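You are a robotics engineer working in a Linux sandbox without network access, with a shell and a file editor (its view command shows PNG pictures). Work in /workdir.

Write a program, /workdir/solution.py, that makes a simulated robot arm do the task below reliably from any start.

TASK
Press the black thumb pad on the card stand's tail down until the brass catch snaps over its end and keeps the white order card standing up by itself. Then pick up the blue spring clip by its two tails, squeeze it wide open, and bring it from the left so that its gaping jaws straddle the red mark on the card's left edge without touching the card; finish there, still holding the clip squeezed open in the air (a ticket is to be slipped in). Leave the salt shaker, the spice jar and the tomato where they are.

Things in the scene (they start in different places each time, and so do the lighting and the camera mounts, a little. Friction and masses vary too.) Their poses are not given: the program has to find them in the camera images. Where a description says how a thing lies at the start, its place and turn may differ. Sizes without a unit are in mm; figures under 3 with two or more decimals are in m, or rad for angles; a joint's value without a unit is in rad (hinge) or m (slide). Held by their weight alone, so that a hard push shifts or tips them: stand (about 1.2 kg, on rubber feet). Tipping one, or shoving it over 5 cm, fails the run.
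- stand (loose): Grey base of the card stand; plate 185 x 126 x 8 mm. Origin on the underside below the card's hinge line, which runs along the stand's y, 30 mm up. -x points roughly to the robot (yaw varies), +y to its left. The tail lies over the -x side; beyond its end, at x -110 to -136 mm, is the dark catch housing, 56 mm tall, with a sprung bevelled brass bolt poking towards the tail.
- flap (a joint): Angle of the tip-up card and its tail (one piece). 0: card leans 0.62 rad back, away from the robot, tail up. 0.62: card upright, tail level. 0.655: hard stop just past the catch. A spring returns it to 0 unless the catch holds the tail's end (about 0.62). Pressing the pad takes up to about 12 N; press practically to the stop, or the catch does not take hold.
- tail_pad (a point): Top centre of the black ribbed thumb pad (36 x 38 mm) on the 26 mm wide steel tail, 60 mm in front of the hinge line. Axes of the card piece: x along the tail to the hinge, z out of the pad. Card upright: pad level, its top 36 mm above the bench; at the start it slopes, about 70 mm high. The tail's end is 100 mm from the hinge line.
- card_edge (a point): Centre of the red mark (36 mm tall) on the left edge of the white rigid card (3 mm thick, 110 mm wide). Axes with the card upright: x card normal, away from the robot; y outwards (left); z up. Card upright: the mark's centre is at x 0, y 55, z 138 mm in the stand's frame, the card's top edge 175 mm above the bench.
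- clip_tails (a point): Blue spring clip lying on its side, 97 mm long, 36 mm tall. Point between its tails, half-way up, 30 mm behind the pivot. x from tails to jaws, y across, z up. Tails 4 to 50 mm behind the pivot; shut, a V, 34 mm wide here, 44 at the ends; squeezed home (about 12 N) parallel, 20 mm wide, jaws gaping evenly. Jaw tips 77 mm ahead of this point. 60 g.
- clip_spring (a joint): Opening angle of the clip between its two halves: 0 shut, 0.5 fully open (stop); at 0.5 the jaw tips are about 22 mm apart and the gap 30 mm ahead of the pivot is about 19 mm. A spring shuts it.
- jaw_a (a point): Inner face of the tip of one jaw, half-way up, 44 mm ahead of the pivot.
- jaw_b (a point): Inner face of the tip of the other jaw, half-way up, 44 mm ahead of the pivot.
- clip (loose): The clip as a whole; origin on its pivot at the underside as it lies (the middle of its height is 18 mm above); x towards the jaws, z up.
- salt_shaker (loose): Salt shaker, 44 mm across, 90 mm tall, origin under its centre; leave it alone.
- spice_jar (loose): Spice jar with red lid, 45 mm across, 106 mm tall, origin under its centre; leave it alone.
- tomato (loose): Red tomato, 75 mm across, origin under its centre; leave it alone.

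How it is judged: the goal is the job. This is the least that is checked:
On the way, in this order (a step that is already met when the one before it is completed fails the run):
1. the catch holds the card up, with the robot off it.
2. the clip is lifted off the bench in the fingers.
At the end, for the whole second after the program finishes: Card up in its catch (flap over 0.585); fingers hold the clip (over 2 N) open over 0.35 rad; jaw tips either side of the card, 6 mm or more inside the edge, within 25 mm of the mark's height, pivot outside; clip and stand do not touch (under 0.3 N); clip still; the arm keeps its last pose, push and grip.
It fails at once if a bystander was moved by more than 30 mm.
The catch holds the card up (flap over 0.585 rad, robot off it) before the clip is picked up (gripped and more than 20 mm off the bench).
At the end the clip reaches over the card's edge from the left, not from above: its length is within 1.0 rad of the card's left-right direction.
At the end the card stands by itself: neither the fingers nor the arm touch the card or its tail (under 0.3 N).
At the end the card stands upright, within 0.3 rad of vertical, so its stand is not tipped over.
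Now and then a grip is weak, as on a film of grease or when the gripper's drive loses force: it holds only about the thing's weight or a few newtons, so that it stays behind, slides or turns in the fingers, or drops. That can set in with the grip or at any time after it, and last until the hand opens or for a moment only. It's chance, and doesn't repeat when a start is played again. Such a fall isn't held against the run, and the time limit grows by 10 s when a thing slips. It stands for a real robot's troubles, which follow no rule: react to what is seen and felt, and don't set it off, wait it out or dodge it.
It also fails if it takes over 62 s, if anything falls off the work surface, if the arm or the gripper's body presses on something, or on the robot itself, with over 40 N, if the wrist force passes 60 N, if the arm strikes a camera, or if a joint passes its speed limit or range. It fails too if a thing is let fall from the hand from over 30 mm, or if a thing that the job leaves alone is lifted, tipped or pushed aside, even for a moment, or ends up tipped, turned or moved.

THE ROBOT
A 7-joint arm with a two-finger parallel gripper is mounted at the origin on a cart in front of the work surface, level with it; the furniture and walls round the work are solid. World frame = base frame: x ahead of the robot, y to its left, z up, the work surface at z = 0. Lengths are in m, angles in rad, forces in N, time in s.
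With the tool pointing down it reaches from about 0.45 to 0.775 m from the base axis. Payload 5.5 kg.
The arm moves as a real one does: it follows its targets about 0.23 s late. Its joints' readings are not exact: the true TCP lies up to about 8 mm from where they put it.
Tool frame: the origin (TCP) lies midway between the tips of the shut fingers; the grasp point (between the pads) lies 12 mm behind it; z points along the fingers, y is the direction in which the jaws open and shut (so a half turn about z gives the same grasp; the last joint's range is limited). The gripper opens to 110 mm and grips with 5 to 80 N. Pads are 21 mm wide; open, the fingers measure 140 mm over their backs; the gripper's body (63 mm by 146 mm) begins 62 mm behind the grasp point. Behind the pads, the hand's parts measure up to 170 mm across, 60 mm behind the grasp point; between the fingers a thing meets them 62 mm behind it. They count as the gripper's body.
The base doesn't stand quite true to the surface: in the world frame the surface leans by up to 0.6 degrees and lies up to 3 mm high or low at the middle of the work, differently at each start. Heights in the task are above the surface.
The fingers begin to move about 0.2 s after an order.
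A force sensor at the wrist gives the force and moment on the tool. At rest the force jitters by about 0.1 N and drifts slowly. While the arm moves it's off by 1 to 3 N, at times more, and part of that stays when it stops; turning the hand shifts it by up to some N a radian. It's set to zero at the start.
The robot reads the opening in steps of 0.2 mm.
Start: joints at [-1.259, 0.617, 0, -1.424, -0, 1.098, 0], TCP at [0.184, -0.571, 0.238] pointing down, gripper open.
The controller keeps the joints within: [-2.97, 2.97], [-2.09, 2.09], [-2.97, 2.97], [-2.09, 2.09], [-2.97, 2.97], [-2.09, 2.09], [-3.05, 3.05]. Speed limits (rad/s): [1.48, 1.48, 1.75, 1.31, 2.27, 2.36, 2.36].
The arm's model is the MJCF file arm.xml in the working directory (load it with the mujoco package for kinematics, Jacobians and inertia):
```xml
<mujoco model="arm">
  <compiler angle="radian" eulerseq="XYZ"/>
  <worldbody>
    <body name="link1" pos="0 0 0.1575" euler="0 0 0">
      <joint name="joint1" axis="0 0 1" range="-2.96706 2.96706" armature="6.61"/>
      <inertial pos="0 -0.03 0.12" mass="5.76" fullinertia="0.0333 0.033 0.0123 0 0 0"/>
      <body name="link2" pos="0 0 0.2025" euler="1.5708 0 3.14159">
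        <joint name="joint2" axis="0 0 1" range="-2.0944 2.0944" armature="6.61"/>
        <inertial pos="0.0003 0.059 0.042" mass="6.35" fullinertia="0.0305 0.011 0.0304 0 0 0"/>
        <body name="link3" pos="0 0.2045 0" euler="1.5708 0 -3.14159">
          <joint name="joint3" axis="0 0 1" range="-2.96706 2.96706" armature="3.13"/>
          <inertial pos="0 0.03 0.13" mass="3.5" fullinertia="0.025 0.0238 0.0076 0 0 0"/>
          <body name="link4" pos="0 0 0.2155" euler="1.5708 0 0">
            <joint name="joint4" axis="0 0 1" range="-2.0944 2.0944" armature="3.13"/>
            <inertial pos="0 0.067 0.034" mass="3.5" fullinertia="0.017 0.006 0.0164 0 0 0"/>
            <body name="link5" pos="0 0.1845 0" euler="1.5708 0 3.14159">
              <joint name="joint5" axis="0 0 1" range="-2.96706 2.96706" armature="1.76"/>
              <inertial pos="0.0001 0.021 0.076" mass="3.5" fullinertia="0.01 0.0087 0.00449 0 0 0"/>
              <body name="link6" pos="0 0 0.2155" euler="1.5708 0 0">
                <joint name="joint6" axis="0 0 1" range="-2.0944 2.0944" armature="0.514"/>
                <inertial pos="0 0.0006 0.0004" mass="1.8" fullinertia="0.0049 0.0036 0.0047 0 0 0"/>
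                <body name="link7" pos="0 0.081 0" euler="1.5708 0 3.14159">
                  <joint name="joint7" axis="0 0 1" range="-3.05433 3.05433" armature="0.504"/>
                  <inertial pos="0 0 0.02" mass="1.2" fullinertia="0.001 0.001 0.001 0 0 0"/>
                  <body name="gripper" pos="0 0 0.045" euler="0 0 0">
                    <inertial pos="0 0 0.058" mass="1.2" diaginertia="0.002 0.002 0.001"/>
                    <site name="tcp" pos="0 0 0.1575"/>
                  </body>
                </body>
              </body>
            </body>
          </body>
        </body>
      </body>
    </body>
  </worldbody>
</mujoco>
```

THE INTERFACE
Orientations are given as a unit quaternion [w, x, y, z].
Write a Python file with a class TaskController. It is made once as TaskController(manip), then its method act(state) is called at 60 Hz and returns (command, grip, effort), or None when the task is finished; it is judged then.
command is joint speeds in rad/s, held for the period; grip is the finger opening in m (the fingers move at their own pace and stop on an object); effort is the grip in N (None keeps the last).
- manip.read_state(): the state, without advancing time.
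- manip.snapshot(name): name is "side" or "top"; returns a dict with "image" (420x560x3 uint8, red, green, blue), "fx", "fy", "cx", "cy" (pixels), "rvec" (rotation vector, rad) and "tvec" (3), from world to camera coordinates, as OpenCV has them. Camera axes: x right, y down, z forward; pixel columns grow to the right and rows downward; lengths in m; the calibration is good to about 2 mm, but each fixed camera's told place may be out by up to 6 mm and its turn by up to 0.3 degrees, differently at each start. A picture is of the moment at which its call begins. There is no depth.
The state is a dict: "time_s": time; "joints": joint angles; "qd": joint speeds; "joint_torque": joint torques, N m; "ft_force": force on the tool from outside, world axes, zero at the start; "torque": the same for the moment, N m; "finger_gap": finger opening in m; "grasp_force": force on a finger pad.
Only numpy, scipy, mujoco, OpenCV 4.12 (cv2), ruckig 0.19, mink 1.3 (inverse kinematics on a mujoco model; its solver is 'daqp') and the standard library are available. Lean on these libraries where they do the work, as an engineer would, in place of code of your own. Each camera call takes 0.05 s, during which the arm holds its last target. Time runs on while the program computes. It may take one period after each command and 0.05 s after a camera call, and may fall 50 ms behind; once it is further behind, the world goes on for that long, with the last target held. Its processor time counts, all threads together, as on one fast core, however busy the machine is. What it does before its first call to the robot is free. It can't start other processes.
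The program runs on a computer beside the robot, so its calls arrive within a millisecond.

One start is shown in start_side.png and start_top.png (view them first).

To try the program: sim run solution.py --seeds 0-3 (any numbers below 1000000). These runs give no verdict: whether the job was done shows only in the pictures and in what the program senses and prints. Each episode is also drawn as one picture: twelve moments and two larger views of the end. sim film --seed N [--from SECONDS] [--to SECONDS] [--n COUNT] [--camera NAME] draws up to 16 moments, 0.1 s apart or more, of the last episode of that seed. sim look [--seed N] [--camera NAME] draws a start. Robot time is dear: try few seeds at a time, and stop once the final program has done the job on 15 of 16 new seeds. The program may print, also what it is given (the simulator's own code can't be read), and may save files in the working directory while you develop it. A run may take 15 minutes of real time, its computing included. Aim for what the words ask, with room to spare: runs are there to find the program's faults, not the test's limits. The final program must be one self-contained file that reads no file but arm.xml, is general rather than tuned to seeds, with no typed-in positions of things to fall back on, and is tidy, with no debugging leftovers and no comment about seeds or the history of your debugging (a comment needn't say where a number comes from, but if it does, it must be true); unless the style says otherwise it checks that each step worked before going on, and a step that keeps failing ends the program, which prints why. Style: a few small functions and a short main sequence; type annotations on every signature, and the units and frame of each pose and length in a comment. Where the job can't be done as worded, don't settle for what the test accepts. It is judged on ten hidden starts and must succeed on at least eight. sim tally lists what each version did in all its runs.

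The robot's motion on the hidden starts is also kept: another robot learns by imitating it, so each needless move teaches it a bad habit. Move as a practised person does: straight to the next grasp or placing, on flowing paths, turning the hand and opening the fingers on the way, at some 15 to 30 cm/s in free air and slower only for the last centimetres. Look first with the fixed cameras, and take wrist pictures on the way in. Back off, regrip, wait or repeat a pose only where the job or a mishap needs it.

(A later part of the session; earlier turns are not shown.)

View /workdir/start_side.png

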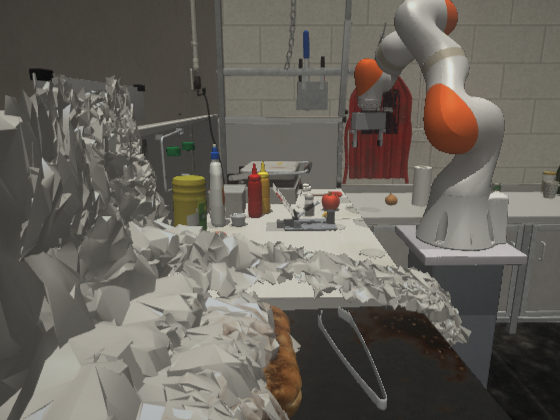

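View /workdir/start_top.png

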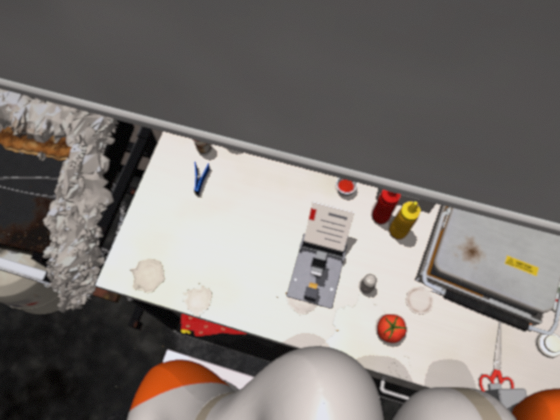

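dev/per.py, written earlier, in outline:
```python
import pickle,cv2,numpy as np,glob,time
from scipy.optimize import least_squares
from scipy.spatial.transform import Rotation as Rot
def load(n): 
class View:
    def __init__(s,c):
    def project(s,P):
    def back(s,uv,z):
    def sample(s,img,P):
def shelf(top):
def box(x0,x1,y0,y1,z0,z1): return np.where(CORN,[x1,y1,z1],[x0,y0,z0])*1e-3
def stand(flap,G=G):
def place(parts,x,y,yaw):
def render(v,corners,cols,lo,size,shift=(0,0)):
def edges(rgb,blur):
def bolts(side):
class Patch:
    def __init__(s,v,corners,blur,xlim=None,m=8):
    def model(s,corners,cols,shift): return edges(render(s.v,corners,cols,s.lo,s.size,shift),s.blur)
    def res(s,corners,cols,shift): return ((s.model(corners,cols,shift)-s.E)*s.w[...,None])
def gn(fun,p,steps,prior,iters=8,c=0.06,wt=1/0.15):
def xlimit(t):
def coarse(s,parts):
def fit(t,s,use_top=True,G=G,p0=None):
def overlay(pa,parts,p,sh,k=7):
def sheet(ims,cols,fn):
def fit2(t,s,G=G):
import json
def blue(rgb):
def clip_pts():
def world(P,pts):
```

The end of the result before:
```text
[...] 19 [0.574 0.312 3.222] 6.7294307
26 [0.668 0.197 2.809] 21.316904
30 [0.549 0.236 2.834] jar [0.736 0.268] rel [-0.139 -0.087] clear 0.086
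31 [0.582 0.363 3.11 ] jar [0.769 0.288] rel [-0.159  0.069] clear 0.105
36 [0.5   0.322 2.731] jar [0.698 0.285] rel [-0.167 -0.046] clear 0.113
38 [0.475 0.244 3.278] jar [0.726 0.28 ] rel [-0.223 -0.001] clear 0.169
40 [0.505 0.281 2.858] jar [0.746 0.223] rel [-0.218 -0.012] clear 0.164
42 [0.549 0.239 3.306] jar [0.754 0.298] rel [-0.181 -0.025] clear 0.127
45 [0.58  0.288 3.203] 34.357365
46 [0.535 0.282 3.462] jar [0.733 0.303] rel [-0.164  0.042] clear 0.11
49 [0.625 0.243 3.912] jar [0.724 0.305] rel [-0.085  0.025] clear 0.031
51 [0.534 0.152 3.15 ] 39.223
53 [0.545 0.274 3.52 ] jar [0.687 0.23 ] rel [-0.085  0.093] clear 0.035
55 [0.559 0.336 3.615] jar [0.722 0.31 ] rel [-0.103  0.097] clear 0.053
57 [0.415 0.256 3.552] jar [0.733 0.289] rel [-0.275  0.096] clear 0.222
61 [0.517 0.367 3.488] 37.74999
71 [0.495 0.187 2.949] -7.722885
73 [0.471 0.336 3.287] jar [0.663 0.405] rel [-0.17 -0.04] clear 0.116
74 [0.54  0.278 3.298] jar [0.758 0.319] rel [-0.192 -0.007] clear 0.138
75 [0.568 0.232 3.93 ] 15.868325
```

```bash
cd /workdir/dev; cat > ex1_body.py <<'E'
import mujoco, mink
from ruckig import InputParameter, Ruckig, Trajectory
DT=1/60
VMAX=np.array([1.48,1.48,1.75,1.31,2.27,2.36,2.36])
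def rot(p): return Rot.from_euler('ZY',[p[3],p[4]]).as_matrix()@np.diag([1.,-1,-1])
class TaskController:
    def __init__(s,m):
        s.m=m; model=mujoco.MjModel.from_xml_path('arm.xml'); s.cfg=mink.Configuration(model); s.meas=mink.Configuration(model)
        s.task=mink.FrameTask('tcp','site',1.0,0.3); s.post=mink.PostureTask(model,[0,0,.02,0,0,0,0]); s.post.set_target(np.zeros(7))
        s.st=m.read_state(); s.cfg.update(s.st['joints']); s.p=s.pose(); s.v=np.zeros(5); s.a=np.zeros(5); s.grip=0.0; s.eff=40; s.log=[]; s.pics=[]
        s.gen=s.main()
    def pose(s):
        s.meas.update(s.st['joints']); T=s.meas.get_transform_frame_to_world('tcp','site'); R=T.rotation().as_matrix()
        return np.r_[T.translation(),np.arctan2(R[1,0],R[0,0])%(2*np.pi),np.arcsin(-R[2,0])]
    def step(s):
        s.task.set_target(mink.SE3.from_rotation_and_translation(mink.SO3.from_matrix(rot(s.p)),s.p[:3]))
        v=mink.solve_ik(s.cfg,[s.task,s.post],DT,'daqp',1e-6); v/=max(1,np.max(np.abs(v)/VMAX)/.85); s.cfg.integrate_inplace(v,DT); return v
    def move(s,goal,speed=.25,blend=0,stop=None):
        i=InputParameter(5); i.current_position,i.current_velocity,i.current_acceleration=s.p,s.v,s.a; i.target_position=goal
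        i.max_velocity=[speed]*3+[1.4,.8]; i.max_acceleration=[.9]*3+[4,3]; i.max_jerk=[6]*3+[25,20]
        tr=Trajectory(5); Ruckig(5).calculate(i,tr); t=0
        while t<tr.duration and np.linalg.norm(s.p[:3]-goal[:3])>=blend:
            if stop and stop(): s.p[:3]=s.pose()[:3]; s.v*=0;s.a*=0; return
            t=min(t+DT,tr.duration); s.p,s.v,s.a=map(np.array,tr.at_time(t)); yield s.step()
    def wait(s,T):
        for _ in range(int(T*60)): yield s.step()
    def snap(s,tag):
        st=s.m.read_state(); s.pics.append((tag,st,s.pose(),s.m.snapshot('side'),s.m.snapshot('top')))
    def main(s):
        print(s.p)
        t,sd=View(s.m.snapshot('top')),View(s.m.snapshot('side'))
        v,a,b,_,_=fit2(t,sd); P,sc=findclip(t,xlimit(t)); c=P.mean(0); S=np.r_[(a[0]+b[0])/2,b[1:]]
        print(a,b,c,s.m.read_state()['time_s'])
        at=lambda x,y,z,yaw=np.pi:np.r_[S[:2]+Rot.from_rotvec([0,0,S[2]]).apply([x,y,0])[:2],z,S[2]+yaw,0]
        yield from s.move(at(-.045,0,.14),blend=.05)
        yield from s.move(at(-.04,0,.09)); yield from s.wait(.5); s.snap('above')
        f0=s.st['ft_force'][2]
        yield from s.move(at(-.052,0,.048),.05,blend=.003)
        yield from s.move(at(-.057,0,.02),.008,stop=lambda:s.st['ft_force'][2]-f0>18)
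        yield from s.wait(.3); s.snap('down'); z0=s.p[2]-.034; print('z0',z0)
        yield from s.move(at(-.06,0,.1),blend=.03); s.grip=.075
        yield from s.move(at(-.065,.14,.1),blend=.05)
        g=np.r_[c[:2]-.03*np.array([np.cos(c[2]),np.sin(c[2])]),.009+z0,c[2],0]
        yield from s.move(g+[0,0,.07,0,0],blend=.02)
        yield from s.move(g,.08); yield from s.wait(.3); s.snap('pre'); s.grip=0; s.eff=30
        yield from s.wait(1.0); s.snap('squeezed')
        yield from s.move(g+[0,0,.12,0,0]); yield from s.wait(.4); s.snap('lifted')
        yield from s.move(at(0,.16,.129+z0,1.5*np.pi)); yield from s.wait(.4); s.snap('standoff')
        yield from s.move(at(0,.11,.129+z0,1.5*np.pi),.05); yield from s.wait(.5); s.snap('in')
    def act(s,st):
        s.st=st; v=next(s.gen,None); s.log.append((st,s.p.copy(),s.pose(),s.grip))
        if v is None: pickle.dump((s.log,s.pics),open('/workdir/data/ex1.pkl','wb')); return None
        return v,s.grip,s.eff
E
cat per.py ex1_body.py > ex1.py; cd ..; sim run dev/ex1.py --seeds 8
```

```text
seed 8: ran (18.72 s, 0.43 s of it while the program computed)
  peaks (forces smoothed over 0.04 s; joint_speed as a share of its limit): {'wrist_N': 26.17, 'joint_speed': 0.63}
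  printed:
    [ 1.84067861e-01 -5.71094904e-01  2.37509138e-01  1.88258846e+00
      1.59113028e-03]
    [ 0.62843049 -0.01824919  0.1105415 ] [0.6304716  0.00270649 0.13474318] [0.4703352  0.22964876 2.99222972] 0.5333
    z0 -0.00010555242115001251
seed 8 drawn, picture: /workdir/pics/film_37_8.png
1 run
```

View /workdir/pics/film_37_8.png

```bash
cd /workdir/dev; python -c "import matplotlib" ; cat > p1.py <<'E'
from per import *
np.set_printoptions(precision=4,suppress=True,linewidth=170)
log,pics=pickle.load(open('../data/ex1.pkl','rb'))
for i,(st,p,m,g) in enumerate(log):
    if i%12==0 or (8<st['time_s']<8.01) or (st['ft_force'][2]>8 and i%3==0) or (.021<st['finger_gap']<.05 and st['time_s']>10 and i%2==0): print('%.2f'%st['time_s'],p[:4],m[:4],st['ft_force'].round(1),st['torque'].round(2),round(st['finger_gap'],4),round(st['grasp_force'],1))
ims=[]
for tag,st,p,sd,tp in pics:
    v=View(sd); uv=v.project(p[:3]).astype(int)
    ims.append(cv2.resize(sd['image'][uv[1]-75:uv[1]+30,uv[0]-40:uv[0]+45],None,fx=6,fy=6,interpolation=cv2.INTER_NEAREST))
    for q in (p[:3],p[:3]+[0,0,.074]): cv2.circle(ims[-1],tuple(((v.project(q)-uv+[40.5,75.5])*6).astype(int).tolist()),3,(0,255,0),-1)
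sheet(ims,4,'../pics/a.png')
sheet([p[4]['image'] for p in pics],4,'../pics/b.png')
E
python p1.py
```

View /workdir/pics/a.png

View /workdir/pics/b.png

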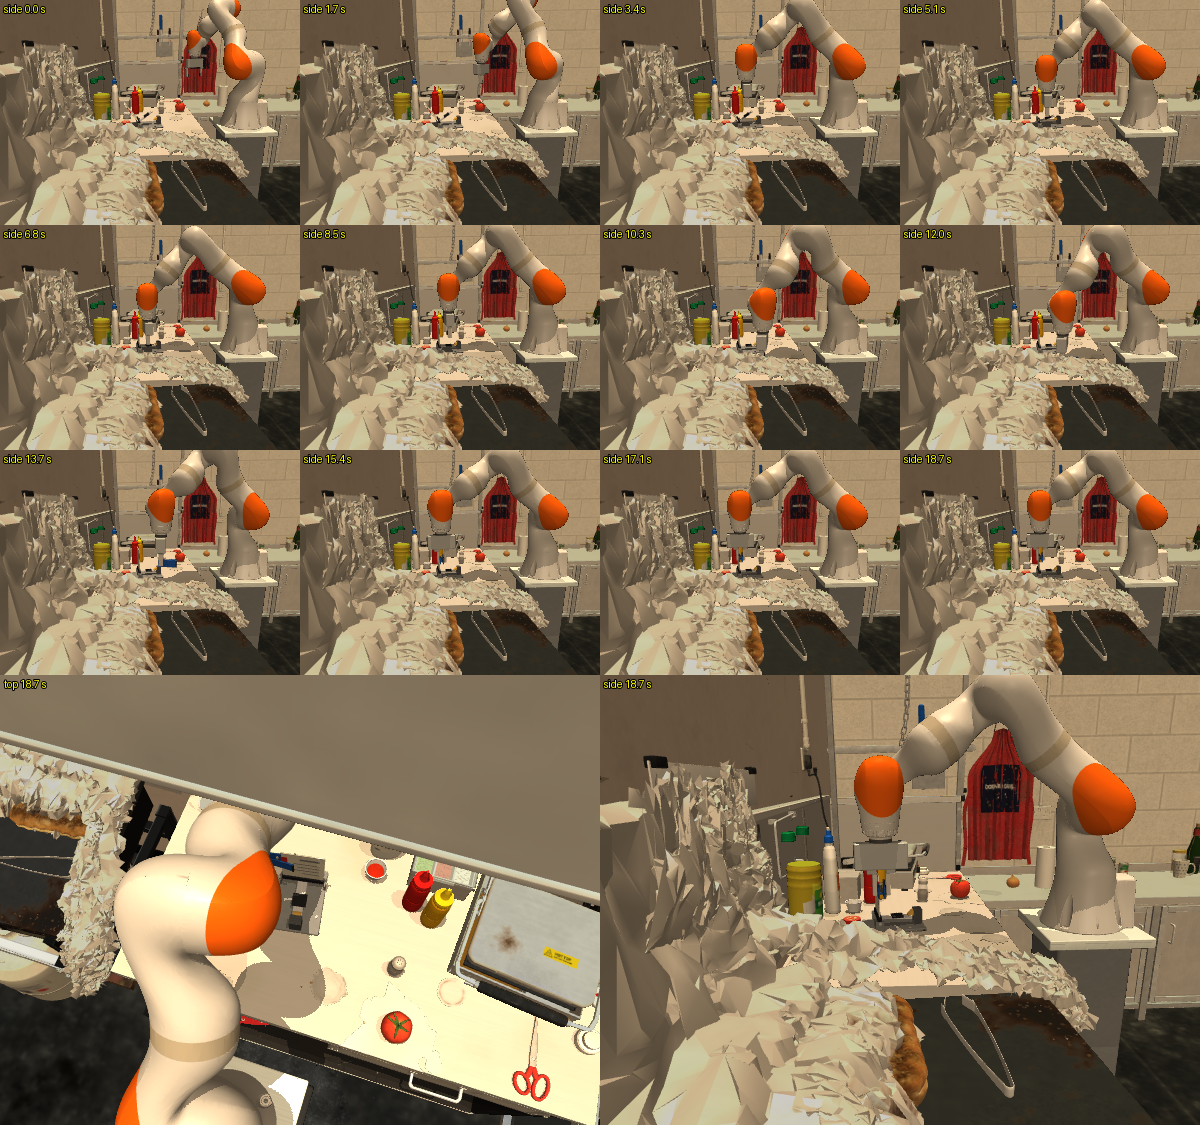

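```text
0.00 [ 0.1841 -0.5711  0.2375  1.8826] [ 0.1841 -0.5711  0.2375  1.8826] [0. 0. 0.] [-0.    0.01 -0.01] 0.1104 0.0
0.73 [ 0.1939 -0.5612  0.2323  1.9228] [ 0.1843 -0.5708  0.2372  1.8838] [-0.3 -0.4  0.3] [-0.03  0.02  0.  ] 0.1104 0.0
0.93 [ 0.2261 -0.5204  0.2246  2.0363] [ 0.1942 -0.5607  0.2329  1.9227] [-1.  -0.9 -0.9] [-0.11  0.08 -0.01] 0.0445 0.0
1.13 [ 0.26   -0.4704  0.2169  2.1528] [ 0.2221 -0.5263  0.2258  2.0193] [0.1 0.3 0.2] [-0.04  0.02 -0.01] 0.001 0.0
1.33 [ 0.294  -0.4204  0.2092  2.2693] [ 0.2555 -0.4793  0.2183  2.1326] [ 1.6 -0.5  0.4] [-0.   -0.01  0.  ] 0.0005 0.0
1.53 [ 0.328  -0.3704  0.2015  2.3857] [ 0.2894 -0.4298  0.2106  2.2485] [ 0.9  0.5 -0.3] [-0.   -0.    0.02] 0.0005 0.0
1.73 [ 0.3619 -0.3204  0.1939  2.5022] [ 0.3233 -0.3799  0.2029  2.3649] [ 1.2 -0.2 -0.4] [0.01 0.01 0.02] 0.0005 0.0
1.93 [ 0.3959 -0.2704  0.1862  2.6186] [ 0.3572 -0.3299  0.1952  2.4814] [ 1.5  0.2 -0.3] [-0.01 -0.    0.03] 0.0005 0.0
2.13 [ 0.4298 -0.2204  0.1785  2.7351] [ 0.3911 -0.2801  0.1876  2.5978] [ 1.6 -0.1  0. ] [-0.   -0.01  0.01] 0.0005 0.0
2.33 [ 0.4638 -0.1704  0.1708  2.8515] [ 0.425  -0.2302  0.1799  2.7143] [ 2.5 -0.3  0.1] [-0.01  0.    0.03] 0.0005 0.0
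2.53 [ 0.4978 -0.1204  0.1631  2.968 ] [ 0.4589 -0.1803  0.1722  2.8308] [2.8 0.2 0.1] [-0.01  0.01  0.03] 0.0005 0.0
2.73 [ 0.5317 -0.0704  0.1554  3.0845] [ 0.4928 -0.1304  0.1646  2.9472] [ 1.1  0.3 -0.6] [0.01 0.01 0.03] 0.0005 0.0
2.93 [ 0.5654 -0.0235  0.1475  3.1997] [ 0.5268 -0.0805  0.157   3.0637] [ 2.9 -0.7 -0.7] [-0.   -0.01  0.04] 0.0005 0.0
3.13 [ 0.5833 -0.0039  0.1244  3.2541] [ 0.5596 -0.0346  0.1483  3.1759] [3.2 1.5 0.7] [ 0.09 -0.05  0.03] 0.0005 0.0
3.33 [ 0.5875 -0.003   0.095   3.2681] [ 0.5791 -0.01    0.1275  3.2396] [4.3 1.7 0.4] [ 0.06 -0.03  0.03] 0.0005 0.0
3.53 [ 0.5898 -0.0027  0.09    3.2763] [ 0.5862 -0.0041  0.1018  3.2636] [ 3.1  1.3 -1.8] [ 0.03 -0.01  0.04] 0.0005 0.0
3.73 [ 0.5898 -0.0027  0.09    3.2763] [ 0.5891 -0.0029  0.0921  3.2738] [ 3.6  0.6 -0.2] [-0.02  0.    0.03] 0.0005 0.0
3.93 [ 0.5898 -0.0027  0.09    3.2763] [ 0.5897 -0.0027  0.0903  3.2759] [ 3.4  0.7 -0.1] [ 0.01 -0.01  0.05] 0.0005 0.0
4.23 [ 0.5889 -0.0028  0.0884  3.2763] [ 0.5898 -0.0027  0.09    3.2763] [ 3.1  0.7 -0. ] [-0.    0.01  0.04] 0.0005 0.0
4.43 [ 0.5864 -0.0032  0.0787  3.2763] [ 0.589  -0.0028  0.0879  3.2763] [3.4 0.4 0.6] [-0.    0.    0.02] 0.0005 0.0
4.63 [ 0.5838 -0.0035  0.0687  3.2763] [ 0.5868 -0.0031  0.0801  3.2763] [3.2 0.6 0.3] [-0.    0.03  0.03] 0.0005 0.0
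4.83 [ 0.5812 -0.0038  0.0587  3.2763] [ 0.5843 -0.0034  0.0705  3.2763] [2.9 0.9 3.4] [-0.05  0.18  0.03] 0.0005 1.3
5.03 [ 0.5787 -0.0041  0.0492  3.2763] [ 0.5817 -0.0038  0.0606  3.2763] [1.6 0.2 4.3] [-0.1   0.33  0.04] 0.0005 1.6
5.23 [ 0.5783 -0.0042  0.0486  3.2763] [ 0.5793 -0.0041  0.0517  3.2763] [ 0.6 -0.4  4.1] [-0.18  0.56  0.04] 0.0005 1.9
5.43 [ 0.578  -0.0042  0.047   3.2763] [ 0.5784 -0.0042  0.049   3.2763] [ 0.9 -0.7  4.6] [-0.21  0.51  0.04] 0.0005 1.9
5.63 [ 0.5777 -0.0042  0.0454  3.2763] [ 0.5779 -0.0043  0.0474  3.2763] [ 0.6 -0.5  4.6] [-0.23  0.58  0.05] 0.0005 2.0
5.73 [ 0.5775 -0.0043  0.0446  3.2763] [ 0.5778 -0.0043  0.0466  3.2763] [-0.6 -0.7  9.2] [-0.24  0.86  0.03] 0.0005 4.3
5.78 [ 0.5775 -0.0043  0.0442  3.2763] [ 0.5777 -0.0043  0.0463  3.2763] [-0.8 -0.7  9.7] [-0.25  0.94  0.05] 0.0005 4.5
5.83 [ 0.5774 -0.0043  0.0438  3.2763] [ 0.5776 -0.0043  0.0459  3.2763] [-1.  -0.7 10.1] [-0.25  1.    0.03] 0.0005 4.7
5.88 [ 0.5773 -0.0043  0.0434  3.2763] [ 0.5775 -0.0043  0.0455  3.2763] [-1.6 -0.9 10.8] [-0.26  1.06  0.04] 0.0005 4.9
5.93 [ 0.5772 -0.0043  0.043   3.2763] [ 0.5774 -0.0044  0.0451  3.2763] [-1.7 -1.  11.4] [-0.28  1.1   0.04] 0.0005 5.2
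5.98 [ 0.5772 -0.0043  0.0426  3.2763] [ 0.5774 -0.0044  0.0447  3.2763] [-1.8 -1.1 11.7] [-0.27  1.17  0.04] 0.0005 5.4
6.03 [ 0.5771 -0.0043  0.0422  3.2763] [ 0.5773 -0.0044  0.0443  3.2763] [-2.1 -1.1 12.1] [-0.27  1.18  0.03] 0.0005 5.6
6.08 [ 0.577  -0.0043  0.0418  3.2763] [ 0.5772 -0.0044  0.0439  3.2763] [-2.4 -1.2 12.6] [-0.27  1.23  0.04] 0.0005 5.9
6.13 [ 0.5769 -0.0044  0.0414  3.2763] [ 0.5771 -0.0044  0.0435  3.2763] [-2.3 -1.3 13.1] [-0.27  1.28  0.05] 0.0005 6.1
6.18 [ 0.5769 -0.0044  0.041   3.2763] [ 0.577  -0.0044  0.0431  3.2763] [-2.5 -1.1 13.4] [-0.27  1.31  0.04] 0.0005 6.3
6.23 [ 0.5768 -0.0044  0.0406  3.2763] [ 0.577  -0.0044  0.0427  3.2763] [-2.7 -1.  13.8] [-0.28  1.34  0.05] 0.0005 6.6
6.28 [ 0.5767 -0.0044  0.0402  3.2763] [ 0.5769 -0.0045  0.0423  3.2763] [-3.  -1.1 14.2] [-0.3   1.38  0.05] 0.0005 6.8
6.33 [ 0.5767 -0.0044  0.0398  3.2763] [ 0.5768 -0.0045  0.0419  3.2763] [-2.5 -0.6 13.2] [-0.27  1.33  0.05] 0.0005 6.2
6.38 [ 0.5766 -0.0044  0.0394  3.2763] [ 0.5767 -0.0045  0.0415  3.2763] [-2.3 -0.7 11.7] [-0.28  1.27  0.05] 0.0005 5.5
6.43 [ 0.5765 -0.0044  0.039   3.2763] [ 0.5766 -0.0045  0.0411  3.2763] [-1.8 -0.9  9.2] [-0.29  1.09  0.05] 0.0005 4.3
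6.48 [ 0.5764 -0.0044  0.0386  3.2763] [ 0.5766 -0.0045  0.0406  3.2763] [-1.3 -1.1  8.7] [-0.28  1.07  0.03] 0.0005 4.1
6.63 [ 0.5762 -0.0045  0.0374  3.2763] [ 0.5764 -0.0045  0.0394  3.2763] [-0.8 -1.   6.4] [-0.24  0.87  0.05] 0.0005 3.1
6.83 [ 0.5759 -0.0045  0.0358  3.2763] [ 0.5761 -0.0046  0.0378  3.2763] [ 0.5 -0.8  4.3] [-0.21  0.6   0.06] 0.0005 2.2
7.03 [ 0.5756 -0.0046  0.0342  3.2763] [ 0.5759 -0.0046  0.0362  3.2763] [ 1.7 -0.2  4.7] [-0.19  0.41  0.06] 0.0005 2.4
7.23 [ 0.5753 -0.0046  0.0326  3.2763] [ 0.5757 -0.0046  0.0347  3.2763] [ 2.  -0.5  5.9] [-0.13  0.2   0.03] 0.0005 3.1
7.33 [ 0.5752 -0.0046  0.0318  3.2763] [ 0.5757 -0.0046  0.034   3.2763] [ 0.3 -0.4 15.8] [-0.08  0.47  0.06] 0.0005 8.0
7.38 [ 0.5757 -0.0046  0.0339  3.2763] [ 0.5757 -0.0046  0.0337  3.2763] [-1.3 -0.5 22.5] [-0.04  0.74  0.04] 0.0005 11.3
7.43 [ 0.5757 -0.0046  0.0339  3.2763] [ 0.5757 -0.0046  0.0335  3.2763] [-2.6 -0.3 27.3] [-0.01  0.91  0.04] 0.0005 13.8
7.48 [ 0.5757 -0.0046  0.0339  3.2763] [ 0.5757 -0.0046  0.0337  3.2763] [-3.  -0.  24.8] [0.02 1.07 0.05] 0.0005 12.3
7.53 [ 0.5757 -0.0046  0.0339  3.2763] [ 0.5757 -0.0046  0.0338  3.2763] [-2.5 -0.  21.1] [0.01 0.98 0.06] 0.0005 10.3
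7.58 [ 0.5757 -0.0046  0.0339  3.2763] [ 0.5757 -0.0047  0.0339  3.2763] [-1.9  0.1 18. ] [0.02 0.9  0.06] 0.0005 8.8
7.63 [ 0.5757 -0.0046  0.0339  3.2763] [ 0.5757 -0.0046  0.034   3.2763] [-1.5  0.2 15.8] [0.02 0.82 0.06] 0.0005 7.8
7.78 [ 0.5756 -0.0047  0.034   3.2763] [ 0.5757 -0.0046  0.0341  3.2763] [-0.9  0.3 13. ] [0.03 0.73 0.06] 0.0005 6.4
7.83 [ 0.5752 -0.0047  0.0349  3.2763] [ 0.5757 -0.0046  0.0341  3.2763] [-0.9  0.3 12.7] [0.04 0.71 0.04] 0.0005 6.2
7.88 [ 0.5747 -0.0048  0.0373  3.2763] [ 0.5757 -0.0047  0.0342  3.2763] [-0.3  0.4 11.9] [0.03 0.62 0.06] 0.0005 5.8
7.93 [ 0.5743 -0.0048  0.0418  3.2763] [ 0.5757 -0.0047  0.0343  3.2763] [2.  0.5 7.7] [0.07 0.18 0.04] 0.0005 3.9
8.13 [ 0.5725 -0.005   0.075   3.2763] [ 0.5743 -0.0048  0.0425  3.2763] [ 2.8  0.5 -1.7] [-0.01  0.01  0.04] 0.0005 0.0
8.33 [0.5673 0.0046 0.0986 3.2763] [ 0.5727 -0.0047  0.0698  3.2763] [4.1 0.  0.7] [-0.03 -0.02  0.02] 0.0005 0.0
8.53 [0.5612 0.0453 0.1    3.2763] [0.5684 0.0052 0.0926 3.2758] [ 2.8 -1.   1.1] [-0.1  -0.    0.05] 0.0638 0.0
8.73 [0.5551 0.0951 0.1    3.2762] [0.5628 0.0399 0.0988 3.2759] [3.1 0.8 0.1] [-0.05  0.01  0.05] 0.0747 0.0
8.93 [0.5403 0.1449 0.0946 3.2269] [0.5565 0.0869 0.0994 3.2742] [ 4.3  0.2 -0.7] [-0.01 -0.04  0.02] 0.075 0.0
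9.13 [0.5205 0.1941 0.0878 3.1032] [0.5432 0.1364 0.0952 3.2275] [ 3.9 -0.7  0.4] [ 0.   -0.01  0.04] 0.075 0.0
9.33 [0.5025 0.2227 0.0799 3.0024] [0.5245 0.1847 0.0889 3.1222] [ 2.8  1.8 -0.1] [0.07 0.01 0.03] 0.075 0.0
9.53 [0.5    0.2252 0.0643 2.9922] [0.5073 0.2153 0.0805 3.0291] [1.4 2.3 0.1] [0.1  0.06 0.02] 0.075 0.0
9.73 [0.5    0.2252 0.0483 2.9922] [0.5013 0.2236 0.0668 2.9989] [2.4 0.4 0.3] [0.01 0.04 0.04] 0.075 0.0
9.93 [0.5    0.2252 0.0323 2.9922] [0.5003 0.225  0.0511 2.9933] [2.7 0.7 0.1] [0.01 0.01 0.04] 0.075 0.0
10.13 [0.5    0.2252 0.0164 2.9922] [0.5001 0.2252 0.0352 2.9924] [2.5 0.4 0. ] [-0.    0.01  0.03] 0.075 0.0
10.33 [0.5    0.2252 0.0089 2.9922] [0.5001 0.2252 0.0195 2.9923] [ 2.8  0.1 -0.9] [-0.01 -0.    0.05] 0.075 0.0
10.53 [0.5    0.2252 0.0089 2.9922] [0.5    0.2252 0.011  2.9922] [ 2.7  0.1 -0.5] [-0.01 -0.01  0.04] 0.075 0.0
10.83 [0.5    0.2252 0.0089 2.9922] [0.5    0.2252 0.009  2.9922] [2.8 0.1 0.2] [0.01 0.03 0.03] 0.075 0.0
11.03 [0.5    0.2252 0.0089 2.9922] [0.5    0.2252 0.0089 2.9922] [2.8 0.  0.3] [-0.01  0.    0.04] 0.0607 0.0
11.07 [0.5    0.2252 0.0089 2.9922] [0.5    0.2252 0.0089 2.9922] [2.9 0.1 0.3] [-0.   -0.01  0.04] 0.049 0.0
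11.10 [0.5    0.2252 0.0089 2.9922] [0.5    0.2252 0.0089 2.9922] [ 2.8 -0.   0.5] [-0.02  0.02  0.03] 0.0362 5.6
11.13 [0.5    0.2252 0.0089 2.9922] [0.5    0.2252 0.0089 2.9922] [2.7 0.9 1. ] [ 0.16  0.01 -0.  ] 0.0228 11.2
11.23 [0.5    0.2252 0.0089 2.9922] [0.5    0.2252 0.0089 2.9922] [2.9 0.3 0.6] [0.01 0.05 0.01] 0.0193 29.9
11.43 [0.5    0.2252 0.0089 2.9922] [0.5    0.2252 0.0089 2.9922] [2.8 0.4 0.6] [0.01 0.05 0.01] 0.0193 29.9
11.63 [0.5    0.2252 0.0089 2.9922] [0.5    0.2252 0.0089 2.9922] [2.9 0.3 0.6] [0.02 0.05 0.03] 0.0193 29.9
11.93 [0.5    0.2252 0.0095 2.9922] [0.5    0.2252 0.0089 2.9922] [2.9 0.3 0.5] [0.   0.05 0.03] 0.0193 29.9
12.13 [0.5    0.2252 0.0293 2.9922] [0.4999 0.2251 0.0104 2.9922] [ 2.4  0.2 -1.8] [-0.02 -0.01  0.05] 0.0193 29.9
12.33 [0.5    0.2252 0.0763 2.9922] [0.4999 0.2252 0.0284 2.9922] [ 2.4  1.  -1.9] [-0.   -0.01  0.05] 0.0193 29.9
12.53 [0.5    0.2252 0.118  2.9922] [0.5004 0.2254 0.069  2.9922] [ 2.8  0.7 -1.1] [-0.   -0.02  0.05] 0.0193 29.9
12.73 [0.5    0.2252 0.1289 2.9922] [0.5006 0.2254 0.1085 2.9922] [3.1 0.2 0.7] [-0.01 -0.02  0.06] 0.0193 29.9
12.93 [0.5    0.2252 0.1289 2.9922] [0.5002 0.2253 0.125  2.9922] [ 3.   0.5 -0.2] [-0.01 -0.01  0.03] 0.0193 29.9
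13.13 [0.5    0.2252 0.1289 2.9922] [0.5    0.2252 0.1283 2.9922] [ 2.7  0.2 -1. ] [-0.   -0.01  0.03] 0.0193 29.9
13.43 [0.5042 0.2219 0.1289 3.0115] [0.5001 0.2251 0.1288 2.9924] [ 2.7  0.3 -1. ] [ 0.   -0.    0.02] 0.0193 29.9
13.63 [0.5174 0.2142 0.1289 3.1608] [0.5043 0.2221 0.1289 3.0178] [ 2.5  0.4 -0.3] [0.   0.01 0.02] 0.0193 29.9
13.83 [0.5307 0.2066 0.1289 3.4286] [0.5154 0.2155 0.1289 3.1493] [ 3.6  0.5 -0.6] [ 0.   -0.    0.05] 0.0193 29.9
14.03 [0.544  0.199  0.1289 3.7086] [0.5284 0.208  0.1289 3.3874] [ 2.5  1.2 -0.5] [ 0.01 -0.02  0.04] 0.0193 29.9
14.23 [0.5572 0.1913 0.1289 3.9886] [0.5416 0.2004 0.1289 3.66  ] [ 3.8  1.2 -0.7] [0.01 0.01 0.02] 0.0193 29.9
14.43 [0.5705 0.1837 0.1289 4.2686] [0.5549 0.1928 0.1289 3.9388] [ 4.   2.  -0.9] [ 0.02 -0.02  0.04] 0.0193 29.9
14.63 [0.5838 0.1761 0.1289 4.5483] [0.5682 0.1852 0.1289 4.2186] [ 3.5  2.6 -1.1] [0.01 0.02 0.01] 0.0193 29.9
14.83 [0.5971 0.1684 0.1289 4.772 ] [0.5815 0.1775 0.1289 4.496 ] [ 3.5  3.9 -1.6] [0.02 0.02 0.01] 0.0193 29.9
15.03 [0.6076 0.1616 0.1289 4.8458] [0.5948 0.1699 0.1289 4.7195] [ 3.2  3.6 -0.1] [ 0.04 -0.    0.01] 0.0193 29.9
15.23 [0.608  0.1613 0.1289 4.8471] [0.6048 0.1635 0.1289 4.8201] [ 3.7  3.6 -0.7] [ 0.01 -0.03 -0.02] 0.0193 29.9
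15.43 [0.608  0.1613 0.1289 4.8471] [0.6074 0.1616 0.1289 4.8426] [ 3.2  4.1 -0.9] [ 0.02  0.02 -0.01] 0.0193 29.9
15.73 [0.6085 0.1597 0.1289 4.8471] [0.6079 0.1613 0.1289 4.8469] [ 3.   4.1 -1. ] [ 0.01  0.01 -0.03] 0.0193 29.9
15.93 [0.6097 0.15   0.1289 4.8471] [0.6084 0.1592 0.1289 4.8472] [ 3.3  4.6 -1. ] [ 0.04  0.01 -0.  ] 0.0193 29.9
16.13 [0.6109 0.14   0.1289 4.8471] [0.6095 0.1514 0.1289 4.8472] [ 3.   4.  -0.9] [ 0.04  0.01 -0.02] 0.0193 29.9
16.33 [0.6121 0.13   0.1289 4.8471] [0.6107 0.1417 0.1289 4.8471] [ 3.5  4.2 -0.7] [ 0.02  0.01 -0.02] 0.0193 29.9
16.53 [0.6133 0.12   0.1289 4.8471] [0.6119 0.1318 0.1289 4.8471] [ 3.1  4.1 -0.8] [ 0.01  0.   -0.03] 0.0193 29.9
16.73 [0.6145 0.1119 0.1289 4.8471] [0.6131 0.1218 0.1289 4.8471] [ 3.2  4.4 -0.6] [ 0.01  0.01 -0.01] 0.0193 29.9
16.93 [0.6147 0.1117 0.1289 4.8471] [0.6142 0.1141 0.1289 4.847 ] [ 3.3  3.9 -0.4] [-0.    0.01 -0.01] 0.0193 29.9
17.13 [0.6147 0.1117 0.1289 4.8471] [0.6146 0.1121 0.1289 4.8471] [ 3.3  4.3 -0.5] [ 0.01  0.02 -0.  ] 0.0193 29.9
Traceback (most recent call last):
  File "<string>", line 1, in <module>
    import matplotlib
ModuleNotFoundError: No module named 'matplotlib'
```

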